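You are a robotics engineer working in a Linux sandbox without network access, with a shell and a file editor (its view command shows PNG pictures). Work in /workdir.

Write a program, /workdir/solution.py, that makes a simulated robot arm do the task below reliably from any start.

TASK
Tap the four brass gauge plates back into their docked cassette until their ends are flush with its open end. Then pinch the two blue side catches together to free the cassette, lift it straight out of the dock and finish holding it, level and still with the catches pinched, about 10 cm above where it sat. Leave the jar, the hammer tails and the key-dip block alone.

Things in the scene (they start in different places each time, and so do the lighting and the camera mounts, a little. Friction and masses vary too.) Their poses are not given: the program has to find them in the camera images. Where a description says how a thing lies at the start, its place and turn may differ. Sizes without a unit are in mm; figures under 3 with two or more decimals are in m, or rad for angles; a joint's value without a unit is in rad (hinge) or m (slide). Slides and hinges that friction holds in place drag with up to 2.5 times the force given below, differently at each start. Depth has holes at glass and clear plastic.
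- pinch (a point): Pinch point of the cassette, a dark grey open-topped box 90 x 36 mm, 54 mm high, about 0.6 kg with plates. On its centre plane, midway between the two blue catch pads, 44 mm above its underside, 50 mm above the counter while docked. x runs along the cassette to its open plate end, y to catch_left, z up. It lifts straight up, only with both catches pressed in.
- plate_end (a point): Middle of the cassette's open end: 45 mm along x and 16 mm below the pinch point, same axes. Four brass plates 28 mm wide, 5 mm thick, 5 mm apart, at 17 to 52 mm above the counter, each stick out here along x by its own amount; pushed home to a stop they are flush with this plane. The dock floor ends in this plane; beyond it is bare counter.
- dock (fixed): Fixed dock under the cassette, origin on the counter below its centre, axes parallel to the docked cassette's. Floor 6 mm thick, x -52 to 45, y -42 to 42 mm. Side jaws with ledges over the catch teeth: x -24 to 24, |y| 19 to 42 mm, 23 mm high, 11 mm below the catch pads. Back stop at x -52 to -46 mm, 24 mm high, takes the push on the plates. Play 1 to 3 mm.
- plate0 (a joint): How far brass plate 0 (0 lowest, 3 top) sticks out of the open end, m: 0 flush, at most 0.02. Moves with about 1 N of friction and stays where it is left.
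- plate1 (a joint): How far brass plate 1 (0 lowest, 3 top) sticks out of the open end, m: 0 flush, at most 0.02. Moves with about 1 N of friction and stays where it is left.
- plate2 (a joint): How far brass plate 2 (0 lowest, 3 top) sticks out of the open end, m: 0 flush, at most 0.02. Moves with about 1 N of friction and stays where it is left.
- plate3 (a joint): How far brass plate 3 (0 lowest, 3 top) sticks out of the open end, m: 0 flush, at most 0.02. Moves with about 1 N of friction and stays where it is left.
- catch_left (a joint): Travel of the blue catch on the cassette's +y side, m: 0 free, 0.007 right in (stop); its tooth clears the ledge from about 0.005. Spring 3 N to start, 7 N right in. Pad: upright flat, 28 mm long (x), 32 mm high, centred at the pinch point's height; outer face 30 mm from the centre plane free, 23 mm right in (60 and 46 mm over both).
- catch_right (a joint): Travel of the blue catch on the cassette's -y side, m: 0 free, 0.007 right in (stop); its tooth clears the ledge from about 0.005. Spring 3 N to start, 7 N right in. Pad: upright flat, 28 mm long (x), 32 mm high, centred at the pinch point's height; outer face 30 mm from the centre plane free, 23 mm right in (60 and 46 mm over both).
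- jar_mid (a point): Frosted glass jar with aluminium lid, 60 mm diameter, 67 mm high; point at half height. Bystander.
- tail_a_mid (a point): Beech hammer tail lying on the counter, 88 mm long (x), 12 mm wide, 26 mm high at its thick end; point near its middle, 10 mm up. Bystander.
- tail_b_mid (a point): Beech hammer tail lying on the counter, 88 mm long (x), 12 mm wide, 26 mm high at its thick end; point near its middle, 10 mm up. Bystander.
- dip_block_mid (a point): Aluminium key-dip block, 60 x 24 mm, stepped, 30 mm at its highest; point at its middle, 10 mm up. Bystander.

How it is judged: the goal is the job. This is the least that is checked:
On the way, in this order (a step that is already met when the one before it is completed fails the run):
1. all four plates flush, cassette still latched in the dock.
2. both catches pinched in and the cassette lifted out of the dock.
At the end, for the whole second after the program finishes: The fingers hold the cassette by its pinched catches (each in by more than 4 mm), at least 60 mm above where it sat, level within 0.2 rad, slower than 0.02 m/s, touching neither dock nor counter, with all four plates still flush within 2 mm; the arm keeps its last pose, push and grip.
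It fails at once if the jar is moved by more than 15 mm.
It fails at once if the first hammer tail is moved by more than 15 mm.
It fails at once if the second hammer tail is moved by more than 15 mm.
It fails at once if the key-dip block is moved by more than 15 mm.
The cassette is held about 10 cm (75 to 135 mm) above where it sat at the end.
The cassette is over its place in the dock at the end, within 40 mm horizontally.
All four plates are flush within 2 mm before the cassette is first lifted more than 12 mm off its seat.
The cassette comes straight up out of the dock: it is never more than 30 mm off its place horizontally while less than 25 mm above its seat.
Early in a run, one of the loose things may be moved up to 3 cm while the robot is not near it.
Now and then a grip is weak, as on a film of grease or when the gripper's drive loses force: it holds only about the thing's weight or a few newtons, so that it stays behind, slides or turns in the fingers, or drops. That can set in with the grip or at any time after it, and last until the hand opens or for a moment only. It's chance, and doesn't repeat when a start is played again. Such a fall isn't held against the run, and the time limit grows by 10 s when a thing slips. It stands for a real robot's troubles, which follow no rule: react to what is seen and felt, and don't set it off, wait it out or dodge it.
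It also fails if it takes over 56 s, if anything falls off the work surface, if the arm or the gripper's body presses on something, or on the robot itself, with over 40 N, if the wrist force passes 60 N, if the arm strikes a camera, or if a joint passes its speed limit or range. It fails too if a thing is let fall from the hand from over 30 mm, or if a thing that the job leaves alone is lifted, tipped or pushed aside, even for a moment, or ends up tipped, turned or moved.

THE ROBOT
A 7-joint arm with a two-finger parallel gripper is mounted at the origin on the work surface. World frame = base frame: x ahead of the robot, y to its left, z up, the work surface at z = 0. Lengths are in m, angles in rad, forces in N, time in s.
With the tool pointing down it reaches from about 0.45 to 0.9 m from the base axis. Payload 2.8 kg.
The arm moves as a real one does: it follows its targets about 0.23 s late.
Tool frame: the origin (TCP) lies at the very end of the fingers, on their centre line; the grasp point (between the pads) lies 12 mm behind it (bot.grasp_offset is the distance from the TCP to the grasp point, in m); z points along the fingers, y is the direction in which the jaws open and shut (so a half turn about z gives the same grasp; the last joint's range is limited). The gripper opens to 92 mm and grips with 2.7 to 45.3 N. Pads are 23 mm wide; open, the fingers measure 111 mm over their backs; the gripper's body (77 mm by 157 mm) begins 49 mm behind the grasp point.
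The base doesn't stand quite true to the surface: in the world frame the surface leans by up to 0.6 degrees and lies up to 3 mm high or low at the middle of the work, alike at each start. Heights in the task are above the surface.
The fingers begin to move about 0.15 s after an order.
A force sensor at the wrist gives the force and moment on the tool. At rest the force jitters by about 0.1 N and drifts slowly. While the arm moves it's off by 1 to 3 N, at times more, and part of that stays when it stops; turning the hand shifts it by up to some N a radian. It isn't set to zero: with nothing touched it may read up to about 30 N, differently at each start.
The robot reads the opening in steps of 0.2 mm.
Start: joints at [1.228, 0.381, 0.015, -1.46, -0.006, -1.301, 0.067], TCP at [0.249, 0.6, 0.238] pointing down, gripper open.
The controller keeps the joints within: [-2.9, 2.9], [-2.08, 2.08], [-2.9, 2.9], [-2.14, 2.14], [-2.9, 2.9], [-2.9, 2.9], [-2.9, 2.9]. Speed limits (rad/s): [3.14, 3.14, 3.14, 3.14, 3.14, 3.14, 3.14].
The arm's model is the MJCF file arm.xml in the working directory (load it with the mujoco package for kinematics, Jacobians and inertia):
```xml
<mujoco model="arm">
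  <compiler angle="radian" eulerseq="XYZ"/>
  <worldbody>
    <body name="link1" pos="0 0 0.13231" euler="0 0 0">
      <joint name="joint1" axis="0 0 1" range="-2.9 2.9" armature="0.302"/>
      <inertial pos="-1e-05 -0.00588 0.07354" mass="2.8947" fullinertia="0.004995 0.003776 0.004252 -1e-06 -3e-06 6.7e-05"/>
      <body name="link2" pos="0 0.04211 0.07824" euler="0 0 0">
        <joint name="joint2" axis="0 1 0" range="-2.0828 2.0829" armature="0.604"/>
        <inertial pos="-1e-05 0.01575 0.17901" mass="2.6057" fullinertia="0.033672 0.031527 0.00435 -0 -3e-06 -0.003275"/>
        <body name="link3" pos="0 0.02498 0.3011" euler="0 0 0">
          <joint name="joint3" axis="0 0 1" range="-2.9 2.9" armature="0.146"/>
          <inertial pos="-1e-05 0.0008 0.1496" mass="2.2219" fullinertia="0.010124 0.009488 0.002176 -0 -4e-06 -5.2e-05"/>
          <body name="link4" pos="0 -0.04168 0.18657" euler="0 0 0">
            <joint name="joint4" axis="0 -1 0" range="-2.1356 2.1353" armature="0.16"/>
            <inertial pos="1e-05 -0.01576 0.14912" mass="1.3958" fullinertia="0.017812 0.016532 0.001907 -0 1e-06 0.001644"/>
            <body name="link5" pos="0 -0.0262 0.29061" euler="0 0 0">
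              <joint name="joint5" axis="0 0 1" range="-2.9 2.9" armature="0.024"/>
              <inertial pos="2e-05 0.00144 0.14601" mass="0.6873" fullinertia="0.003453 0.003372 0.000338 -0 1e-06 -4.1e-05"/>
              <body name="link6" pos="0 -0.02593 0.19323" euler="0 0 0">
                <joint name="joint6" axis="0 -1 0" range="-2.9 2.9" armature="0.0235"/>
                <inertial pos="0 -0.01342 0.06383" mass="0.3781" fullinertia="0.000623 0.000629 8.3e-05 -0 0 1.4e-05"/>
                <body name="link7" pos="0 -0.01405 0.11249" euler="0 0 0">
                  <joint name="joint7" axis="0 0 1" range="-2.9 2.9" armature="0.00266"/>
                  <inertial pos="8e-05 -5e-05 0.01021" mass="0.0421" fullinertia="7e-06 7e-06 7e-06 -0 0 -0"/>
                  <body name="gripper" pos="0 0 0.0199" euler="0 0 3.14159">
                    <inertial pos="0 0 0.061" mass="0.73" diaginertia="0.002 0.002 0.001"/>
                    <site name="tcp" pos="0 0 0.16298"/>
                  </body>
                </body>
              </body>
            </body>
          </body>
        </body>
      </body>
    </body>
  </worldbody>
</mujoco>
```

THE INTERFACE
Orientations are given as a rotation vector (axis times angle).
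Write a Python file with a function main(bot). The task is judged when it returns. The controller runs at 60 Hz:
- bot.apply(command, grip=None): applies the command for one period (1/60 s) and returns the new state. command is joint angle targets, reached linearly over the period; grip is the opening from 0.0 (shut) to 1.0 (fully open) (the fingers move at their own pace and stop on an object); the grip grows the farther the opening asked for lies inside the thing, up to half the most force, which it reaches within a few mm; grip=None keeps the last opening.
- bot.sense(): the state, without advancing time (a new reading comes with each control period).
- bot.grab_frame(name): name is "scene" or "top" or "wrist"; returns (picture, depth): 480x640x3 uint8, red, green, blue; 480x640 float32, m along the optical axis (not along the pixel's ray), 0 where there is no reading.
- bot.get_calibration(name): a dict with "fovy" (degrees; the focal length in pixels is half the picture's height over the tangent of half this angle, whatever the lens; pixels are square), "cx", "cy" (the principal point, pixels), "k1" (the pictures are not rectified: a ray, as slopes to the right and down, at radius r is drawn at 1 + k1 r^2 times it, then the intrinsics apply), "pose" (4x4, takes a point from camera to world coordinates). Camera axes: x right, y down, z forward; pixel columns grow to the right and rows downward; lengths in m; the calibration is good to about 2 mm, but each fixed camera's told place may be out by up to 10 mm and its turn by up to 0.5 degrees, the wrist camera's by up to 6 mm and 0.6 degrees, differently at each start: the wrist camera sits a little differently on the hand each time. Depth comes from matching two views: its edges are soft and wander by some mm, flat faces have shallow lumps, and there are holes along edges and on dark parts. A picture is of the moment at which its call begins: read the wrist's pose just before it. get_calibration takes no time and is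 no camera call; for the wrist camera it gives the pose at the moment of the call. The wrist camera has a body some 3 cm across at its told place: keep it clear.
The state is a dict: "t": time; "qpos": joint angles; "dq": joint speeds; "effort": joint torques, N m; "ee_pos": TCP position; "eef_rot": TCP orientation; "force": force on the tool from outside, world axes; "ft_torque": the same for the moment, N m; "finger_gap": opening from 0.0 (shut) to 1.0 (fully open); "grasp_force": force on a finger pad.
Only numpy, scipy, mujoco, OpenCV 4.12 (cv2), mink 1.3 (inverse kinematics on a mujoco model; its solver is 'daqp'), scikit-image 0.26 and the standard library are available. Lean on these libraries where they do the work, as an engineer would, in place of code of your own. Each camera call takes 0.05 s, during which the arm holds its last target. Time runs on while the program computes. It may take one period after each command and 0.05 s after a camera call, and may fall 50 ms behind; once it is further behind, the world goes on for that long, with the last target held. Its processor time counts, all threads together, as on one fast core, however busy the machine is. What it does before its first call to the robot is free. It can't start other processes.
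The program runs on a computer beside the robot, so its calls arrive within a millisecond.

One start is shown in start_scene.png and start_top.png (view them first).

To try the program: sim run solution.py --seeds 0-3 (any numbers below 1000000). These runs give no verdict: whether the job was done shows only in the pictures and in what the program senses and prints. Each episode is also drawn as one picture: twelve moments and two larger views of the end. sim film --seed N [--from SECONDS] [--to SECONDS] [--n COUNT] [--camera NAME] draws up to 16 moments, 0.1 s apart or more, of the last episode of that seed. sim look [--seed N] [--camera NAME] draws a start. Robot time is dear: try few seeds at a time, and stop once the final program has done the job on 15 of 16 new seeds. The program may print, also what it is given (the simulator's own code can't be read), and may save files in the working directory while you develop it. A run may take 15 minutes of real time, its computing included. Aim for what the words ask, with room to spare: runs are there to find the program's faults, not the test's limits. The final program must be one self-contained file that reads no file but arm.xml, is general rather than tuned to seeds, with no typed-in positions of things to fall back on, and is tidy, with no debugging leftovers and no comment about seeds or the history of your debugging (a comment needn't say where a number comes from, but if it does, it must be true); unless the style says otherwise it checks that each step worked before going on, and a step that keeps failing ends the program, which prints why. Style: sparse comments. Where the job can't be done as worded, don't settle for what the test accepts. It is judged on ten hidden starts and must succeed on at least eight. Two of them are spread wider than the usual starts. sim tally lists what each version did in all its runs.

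View /workdir/start_scene.png

View /workdir/start_top.png

```bash
cd /workdir; ls -la; sim --help; cat arm.xml | head -5; nproc
```

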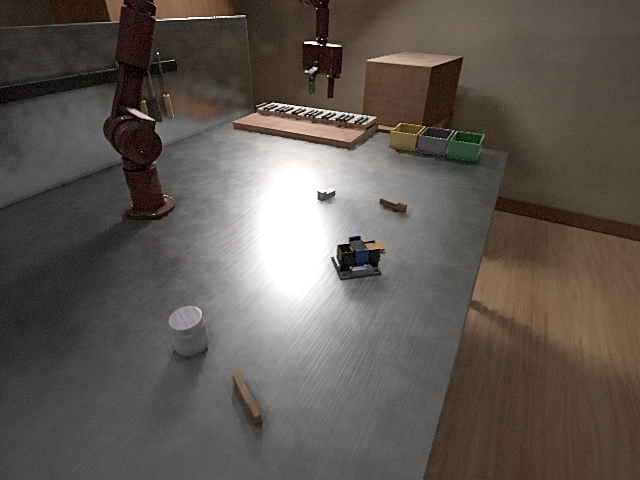

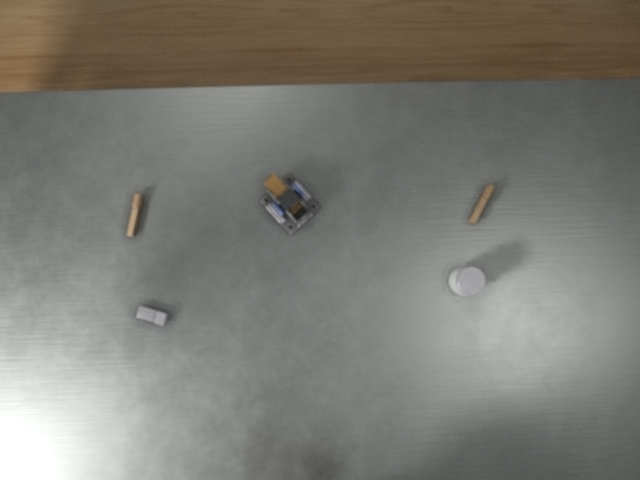

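```text
total 744
drwxr-xr-x  3 agent agent   4096 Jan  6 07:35 .
drwxr-xr-x 23 root  root    4096 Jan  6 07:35 ..
-rw-r--r--  1 agent agent   2398 Jan  1  1970 arm.xml
drwxr-xr-x  2 agent agent   4096 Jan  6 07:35 pics
-rw-r--r--  1 agent agent 433261 Jan  1  1970 start_scene.png
-rw-r--r--  1 agent agent 310986 Jan  1  1970 start_top.png
usage: sim [-h] {run,look,film,tally} ...

positional arguments:
  {run,look,film,tally}

options:
  -h, --help            show this help message and exit
<mujoco model="arm">
  <compiler angle="radian" eulerseq="XYZ"/>
  <worldbody>
    <body name="link1" pos="0 0 0.13231" euler="0 0 0">
      <joint name="joint1" axis="0 0 1" range="-2.9 2.9" armature="0.302"/>
4
```

```bash
cd /workdir; sim run --help; sim look --help; sim film --help; sim tally; ls pics; python -c "
import cv2
a=cv2.imread('start_top.png')[160:250,245:335];b=cv2.imread('start_scene.png')[210:300,315:405]
cv2.imwrite('z.png',cv2.resize(cv2.hconcat([a,b]),None,fx=7,fy=7,interpolation=cv2.INTER_CUBIC))"
```

View /workdir/z.png

```text
usage: sim run [-h] [--seeds SEEDS] [--film] program

positional arguments:
  program

options:
  -h, --help     show this help message and exit
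  --seeds SEEDS
  --film
usage: sim look [-h] [--seed SEED] [--camera CAMERA]

options:
  -h, --help       show this help message and exit
  --seed SEED
  --camera CAMERA
usage: sim film [-h] [--seed SEED] [--from START] [--to STOP] [--n N]
                [--camera CAMERA]

options:
  -h, --help       show this help message and exit
  --seed SEED
  --from START
  --to STOP
  --n N
  --camera CAMERA
no runs yet
```

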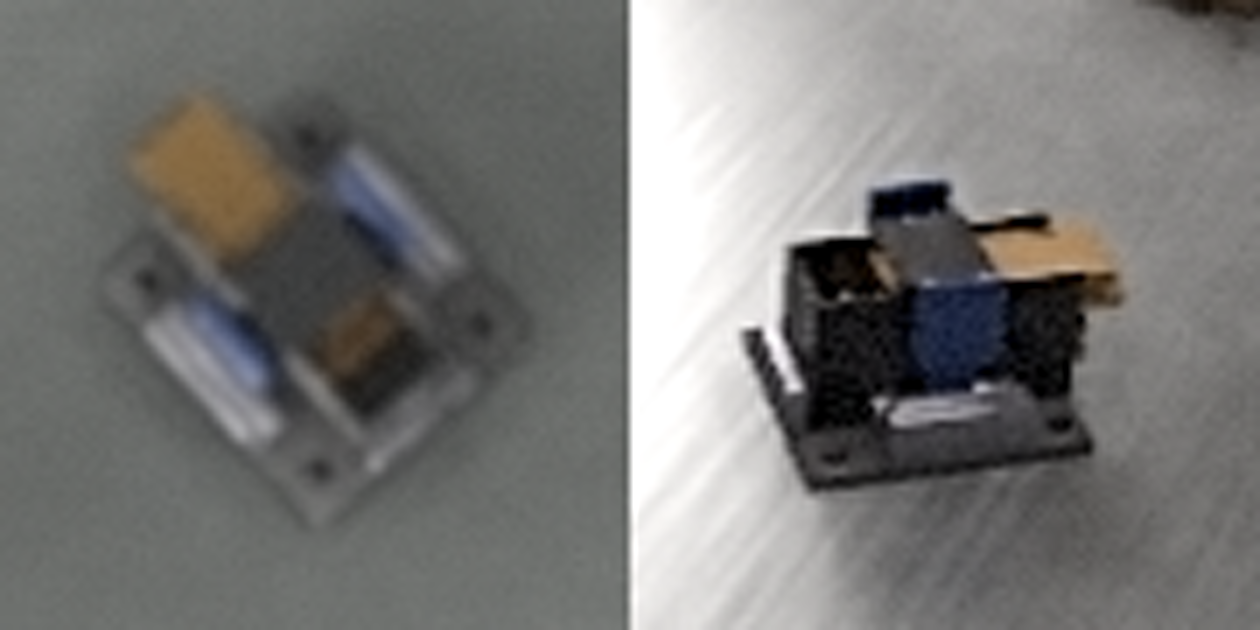

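```bash
cd /workdir; for s in 1 2 3 4 5 6; do sim look --seed $s --camera top; done; sim look --seed 1 --camera wrist; ls pics
```

```bash
cd /workdir; mkdir -p dev; cat > dev/probe0.py <<'E'
import numpy as np, pickle, time
def main(bot):
    s=bot.sense(); print(s, bot.grasp_offset, [a for a in dir(bot) if a[0]!='_'])
    out={}
    for n in ('top','scene','wrist'):
        c=bot.get_calibration(n); print(n,c)
        out[n]=(c,)+tuple(bot.grab_frame(n))
    out['s']=s
    pickle.dump(out,open('dev/p0.pkl','wb'))
E
sim run dev/probe0.py --seeds 1
```

```text
picture: /workdir/pics/look_1.png
picture: /workdir/pics/look_2.png
picture: /workdir/pics/look_3.png
picture: /workdir/pics/look_4.png
picture: /workdir/pics/look_5.png
picture: /workdir/pics/look_6.png
picture: /workdir/pics/look_7.png
look_1.png
look_2.png
look_3.png
look_4.png
look_5.png
look_6.png
look_7.png
```

```text
seed 1: ran (1.45 s)
  peaks (forces smoothed over 0.04 s; joint_speed as a share of its limit): {'wrist_N': 0.01, 'joint_speed': 0.0}
  printed:
    {'t': 0.0, 'qpos': array([ 1.22749257,  0.3836888 ,  0.01768341, -1.4599936 , -0.00583962,
           -1.30080844,  0.06816274]), 'dq': array([-0.00112861, -0.000106  ,  0.00156564,  0.00190449,  0.00066157,
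            0.00099029,  0.00040179]), 'effort': array([ -0.06138458, -20.77675715,  -1.02803592,  12.12036184,
            -0.79901118,  -0.23706332,   0.04954069]), 'ee_pos': array([0.24869699, 0.60075504, 0.23653129]), 'eef_rot': array([ 2.61204405,  1.7438114 , -0.00448401]), 'force': array([  2.58952107, -16.39064546,  -7.45016432]), 'ft_torque': array([-0.17625713,  0.05303955, -0.20176775]), 'grasp_force': 0.0, 'finger_gap': 0.9990609303341342} 0.0115 ['PlanningError', 'apply', 'get_calibration', 'grab_frame', 'grasp_offset', 'sense']
    top {'fovy': 43.80899086039255, 'cx': 310.6283635024523, 'cy': 237.36054339219504, 'k1': -0.03107782323186127, 'pose': array([[-0.02000808, -0.99711502,  0.07322094,  0.47018541],
           [-0.99979168,  0.01965869, -0.00548937,  0.02090158],
           [ 0.0040341 , -0.07331552, -0.99730064,  1.22066007],
           [ 0.        ,  0.        ,  0.        ,  1.        ]])}
    scene {'fovy': 67.7217608322579, 'cx': 314.8667158220974, 'cy': 240.3365319527068, 'k1': -0.014585416122823767, 'pose': array([[ 0.90051206,  0.232778  , -0.36727706,  0.84936625],
           [ 0.43482481, -0.47754338,  0.76346559, -0.60367625],
           [ 0.00232726, -0.84721114, -0.53125122,  0.48364392],
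           [ 0.        ,  0.        ,  0.        ,  1.        ]])}
    wrist {'fovy': 67.94030657164598, 'cx': 316.1401077468403, 'cy': 235.0352734853368, 'k1': -0.06453582168994816, 'pose': array([[ 0.92360835, -0.36364735, -0.12127743,  0.27027424],
           [-0.38333583, -0.87708803, -0.28943086,  0.68061251],
           [-0.00112022,  0.31381075, -0.94948489,  0.37840963],
           [ 0.        ,  0.        ,  0.        ,  1.        ]])}
1 run
```

```bash
cd /workdir; python -c "
import cv2,numpy as np,pickle
ims=[cv2.imread(f'pics/look_{i}.png') for i in range(1,7)]
print(ims[0].shape)
cv2.imwrite('z.png',cv2.vconcat([cv2.hconcat(ims[:3]),cv2.hconcat(ims[3:])]))
o=pickle.load(open('dev/p0.pkl','rb'))
rows=[]
for n in ('top','scene','wrist'):
  c,im,d=o[n]
  f=240/np.tan(np.radians(c['fovy'])/2)
  v,u=np.mgrid[:480,:640]
  x=(u-c['cx'])/f;y=(v-c['cy'])/f
  a,b=x,y
  for i in range(5):
    s=1+c['k1']*(a*a+b*b);a,b=x/s,y/s
  P=np.stack([a*d,b*d,d],-1)@c['pose'][:3,:3].T+c['pose'][:3,3]
  z=cv2.applyColorMap(np.clip((P[...,2]+.02)/.1*255,0,255).astype('u1'),cv2.COLORMAP_TURBO);z[d==0]=0
  rows.append(cv2.vconcat([im[...,::-1],z]))
cv2.imwrite('z2.png',cv2.hconcat(rows))
"
```

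View /workdir/z.png

View /workdir/z2.png

```text
(480, 640, 3)
```

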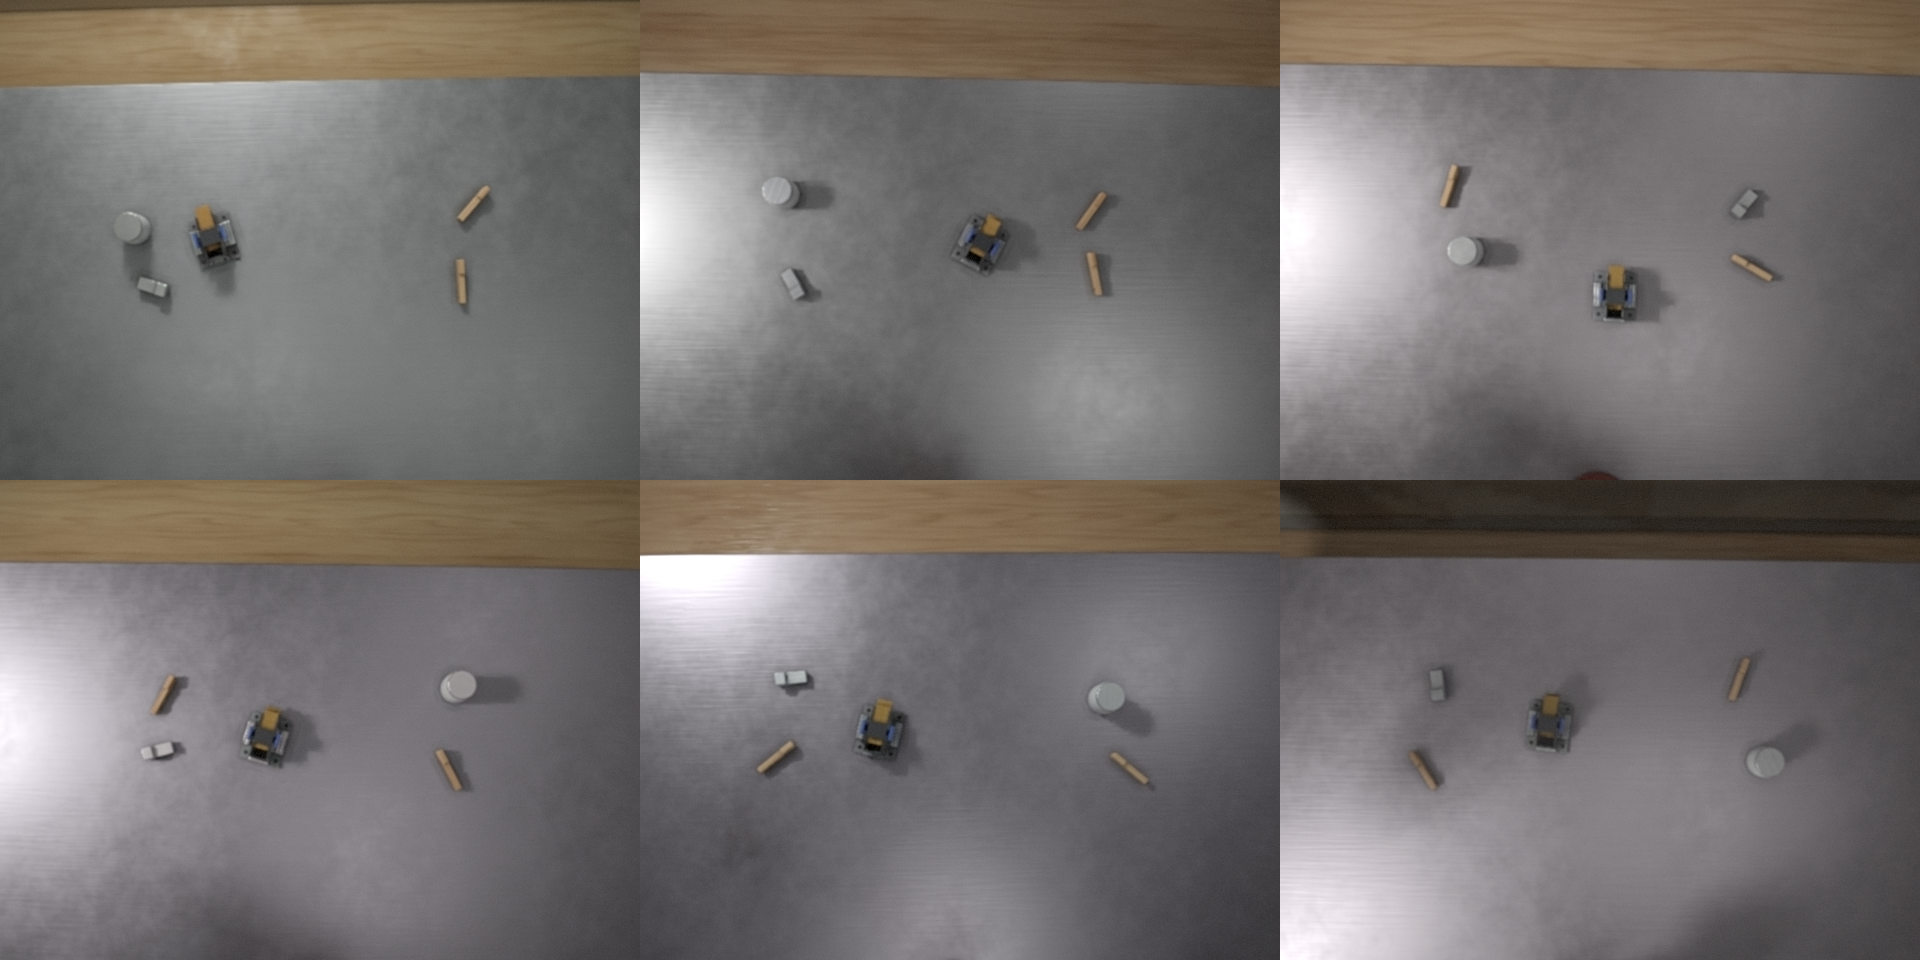

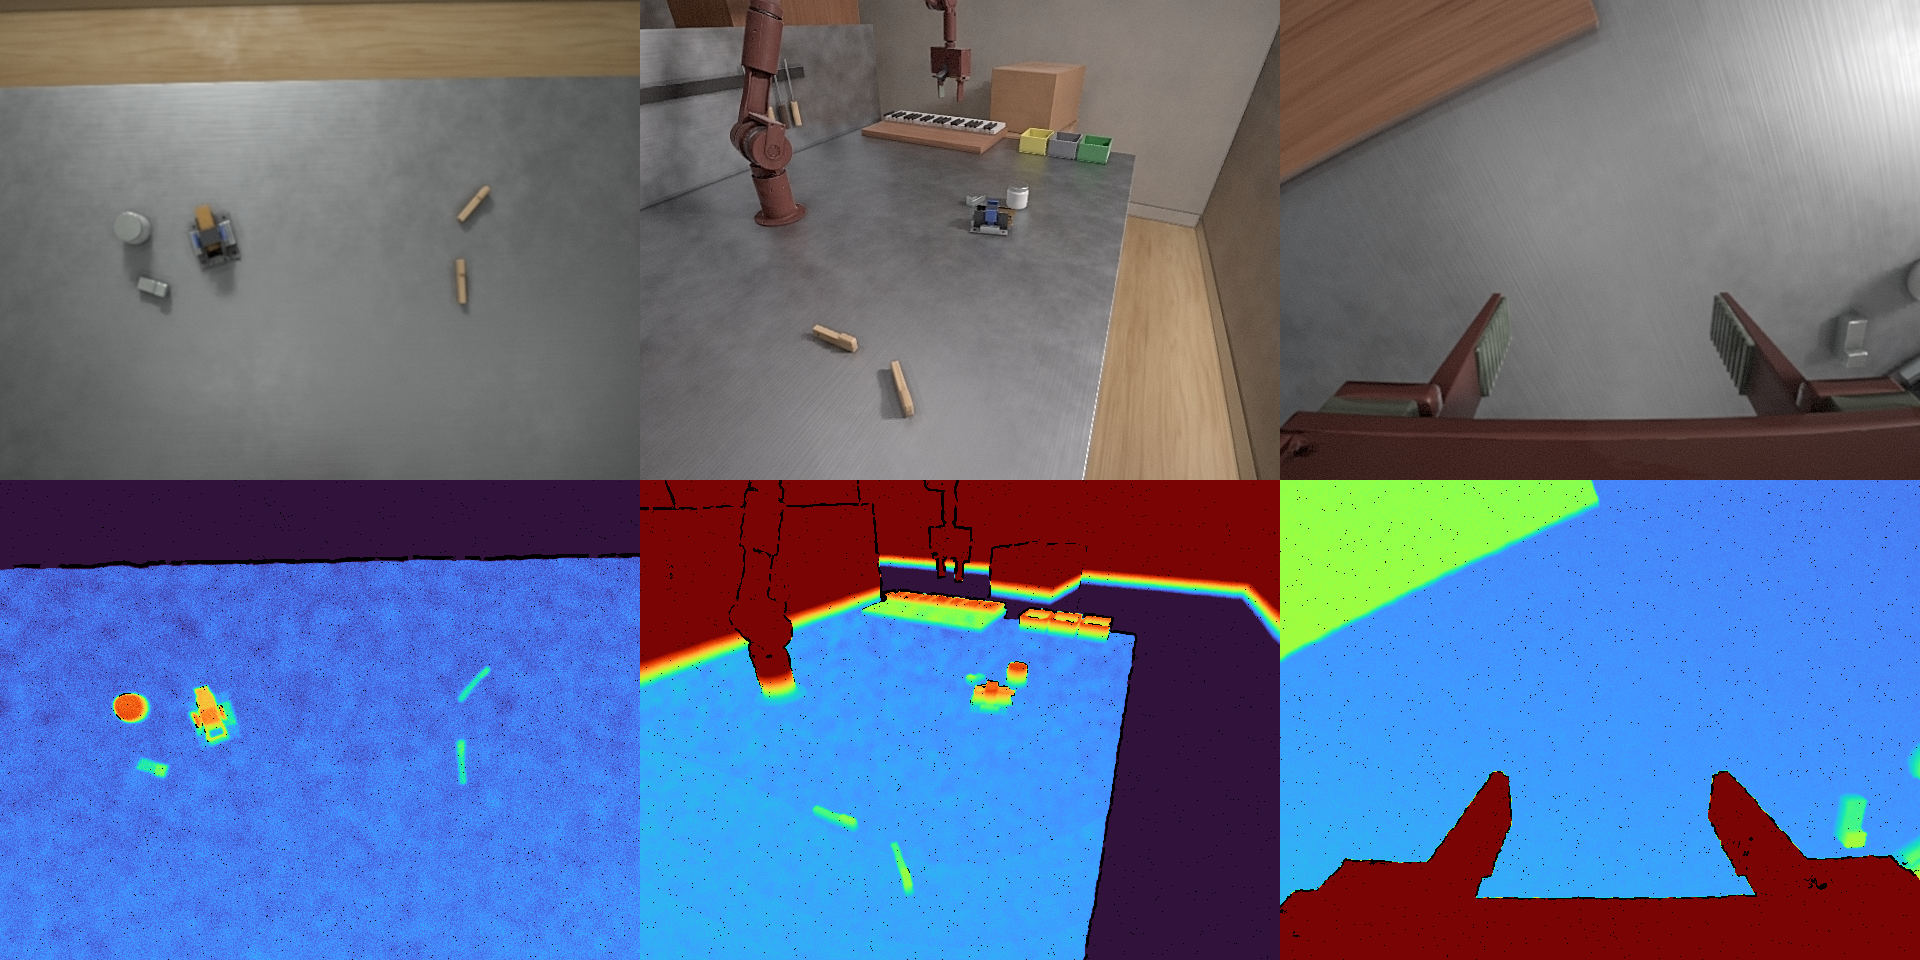

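```bash
cd /workdir; cat > dev/u.py <<'E'
import numpy as np, cv2, pickle
from scipy.spatial.transform import Rotation as Rot
def cloud(c,d):
  f=240/np.tan(np.radians(c['fovy'])/2)
  v,u=np.mgrid[:480,:640]
  x=(u-c['cx'])/f;y=(v-c['cy'])/f
  a,b=x,y
  for i in range(8):
    s=1+c['k1']*(a*a+b*b);a,b=x/s,y/s
  return np.stack([a*d,b*d,d],-1)@c['pose'][:3,:3].T+c['pose'][:3,3]
def scat(P,col,i,j,ri,rj,sc=6):
  W=int((ri[1]-ri[0])*sc);H=int((rj[1]-rj[0])*sc)
  im=np.full((H,W,3),255,'u1')
  for g in range(int(np.ceil(ri[0]/10))*10,ri[1],10):
    cv2.line(im,(int((g-ri[0])*sc),0),(int((g-ri[0])*sc),H),(210,210,210));cv2.putText(im,str(g),(int((g-ri[0])*sc),12),0,.4,(0,0,0))
  for g in range(int(np.ceil(rj[0]/10))*10,rj[1],10):
    cv2.line(im,(0,int((rj[1]-g)*sc)),(W,int((rj[1]-g)*sc)),(210,210,210));cv2.putText(im,str(g),(0,int((rj[1]-g)*sc)),0,.4,(0,0,0))
  for p,c in zip(P*1000,col):
    cv2.circle(im,(int((p[i]-ri[0])*sc),int((rj[1]-p[j])*sc)),1,[int(k) for k in c[::-1]],-1)
  return im
E
python -c "
from dev.u import *
o=pickle.load(open('dev/p0.pkl','rb'));c,im,d=o['wrist'];s=o['s']
R=Rot.from_rotvec(s['eef_rot']).as_matrix()
print(R.T@(c['pose'][:3,3]-s['ee_pos']),R.T@c['pose'][:3,:3])
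P=(cloud(c,d)-s['ee_pos'])@R
m=(d>0)&(P[...,2]<.03)
a=scat(P[m],im[m],1,2,(-80,80),(-90,20));b=scat(P[m],im[m],0,2,(-50,50),(-90,20))
e=cv2.resize(im[270:430,140:500,::-1],None,fx=1560/360,fy=1560/360,interpolation=cv2.INTER_CUBIC)
cv2.imwrite('z.png',cv2.vconcat([cv2.hconcat([a,b]),e]))
import mujoco
M=mujoco.MjModel.from_xml_path('arm.xml');D=mujoco.MjData(M);D.qpos[:]=s['qpos'];mujoco.mj_forward(M,D);print(D.site_xpos,s['ee_pos'],D.site_xmat.reshape(3,3)-R)
"
```

View /workdir/z.png

```text
[ 0.08161581 -0.01080414 -0.14210695] [[ 9.01492957e-05 -9.50391247e-01 -3.11057019e-01]
 [ 9.99999945e-01  1.85156284e-04 -2.75903181e-04]
 [ 3.19810130e-04 -3.11056977e-01  9.50391211e-01]]
[[0.24869699 0.60075504 0.23653129]] [0.24869699 0.60075504 0.23653129] [[-2.45078903e-06  1.01742213e-06  2.34838191e-16]
 [ 1.01743176e-06  2.45078188e-06 -1.11889664e-16]
 [ 2.12326857e-09 -7.69314314e-09 -5.55111512e-16]]
```

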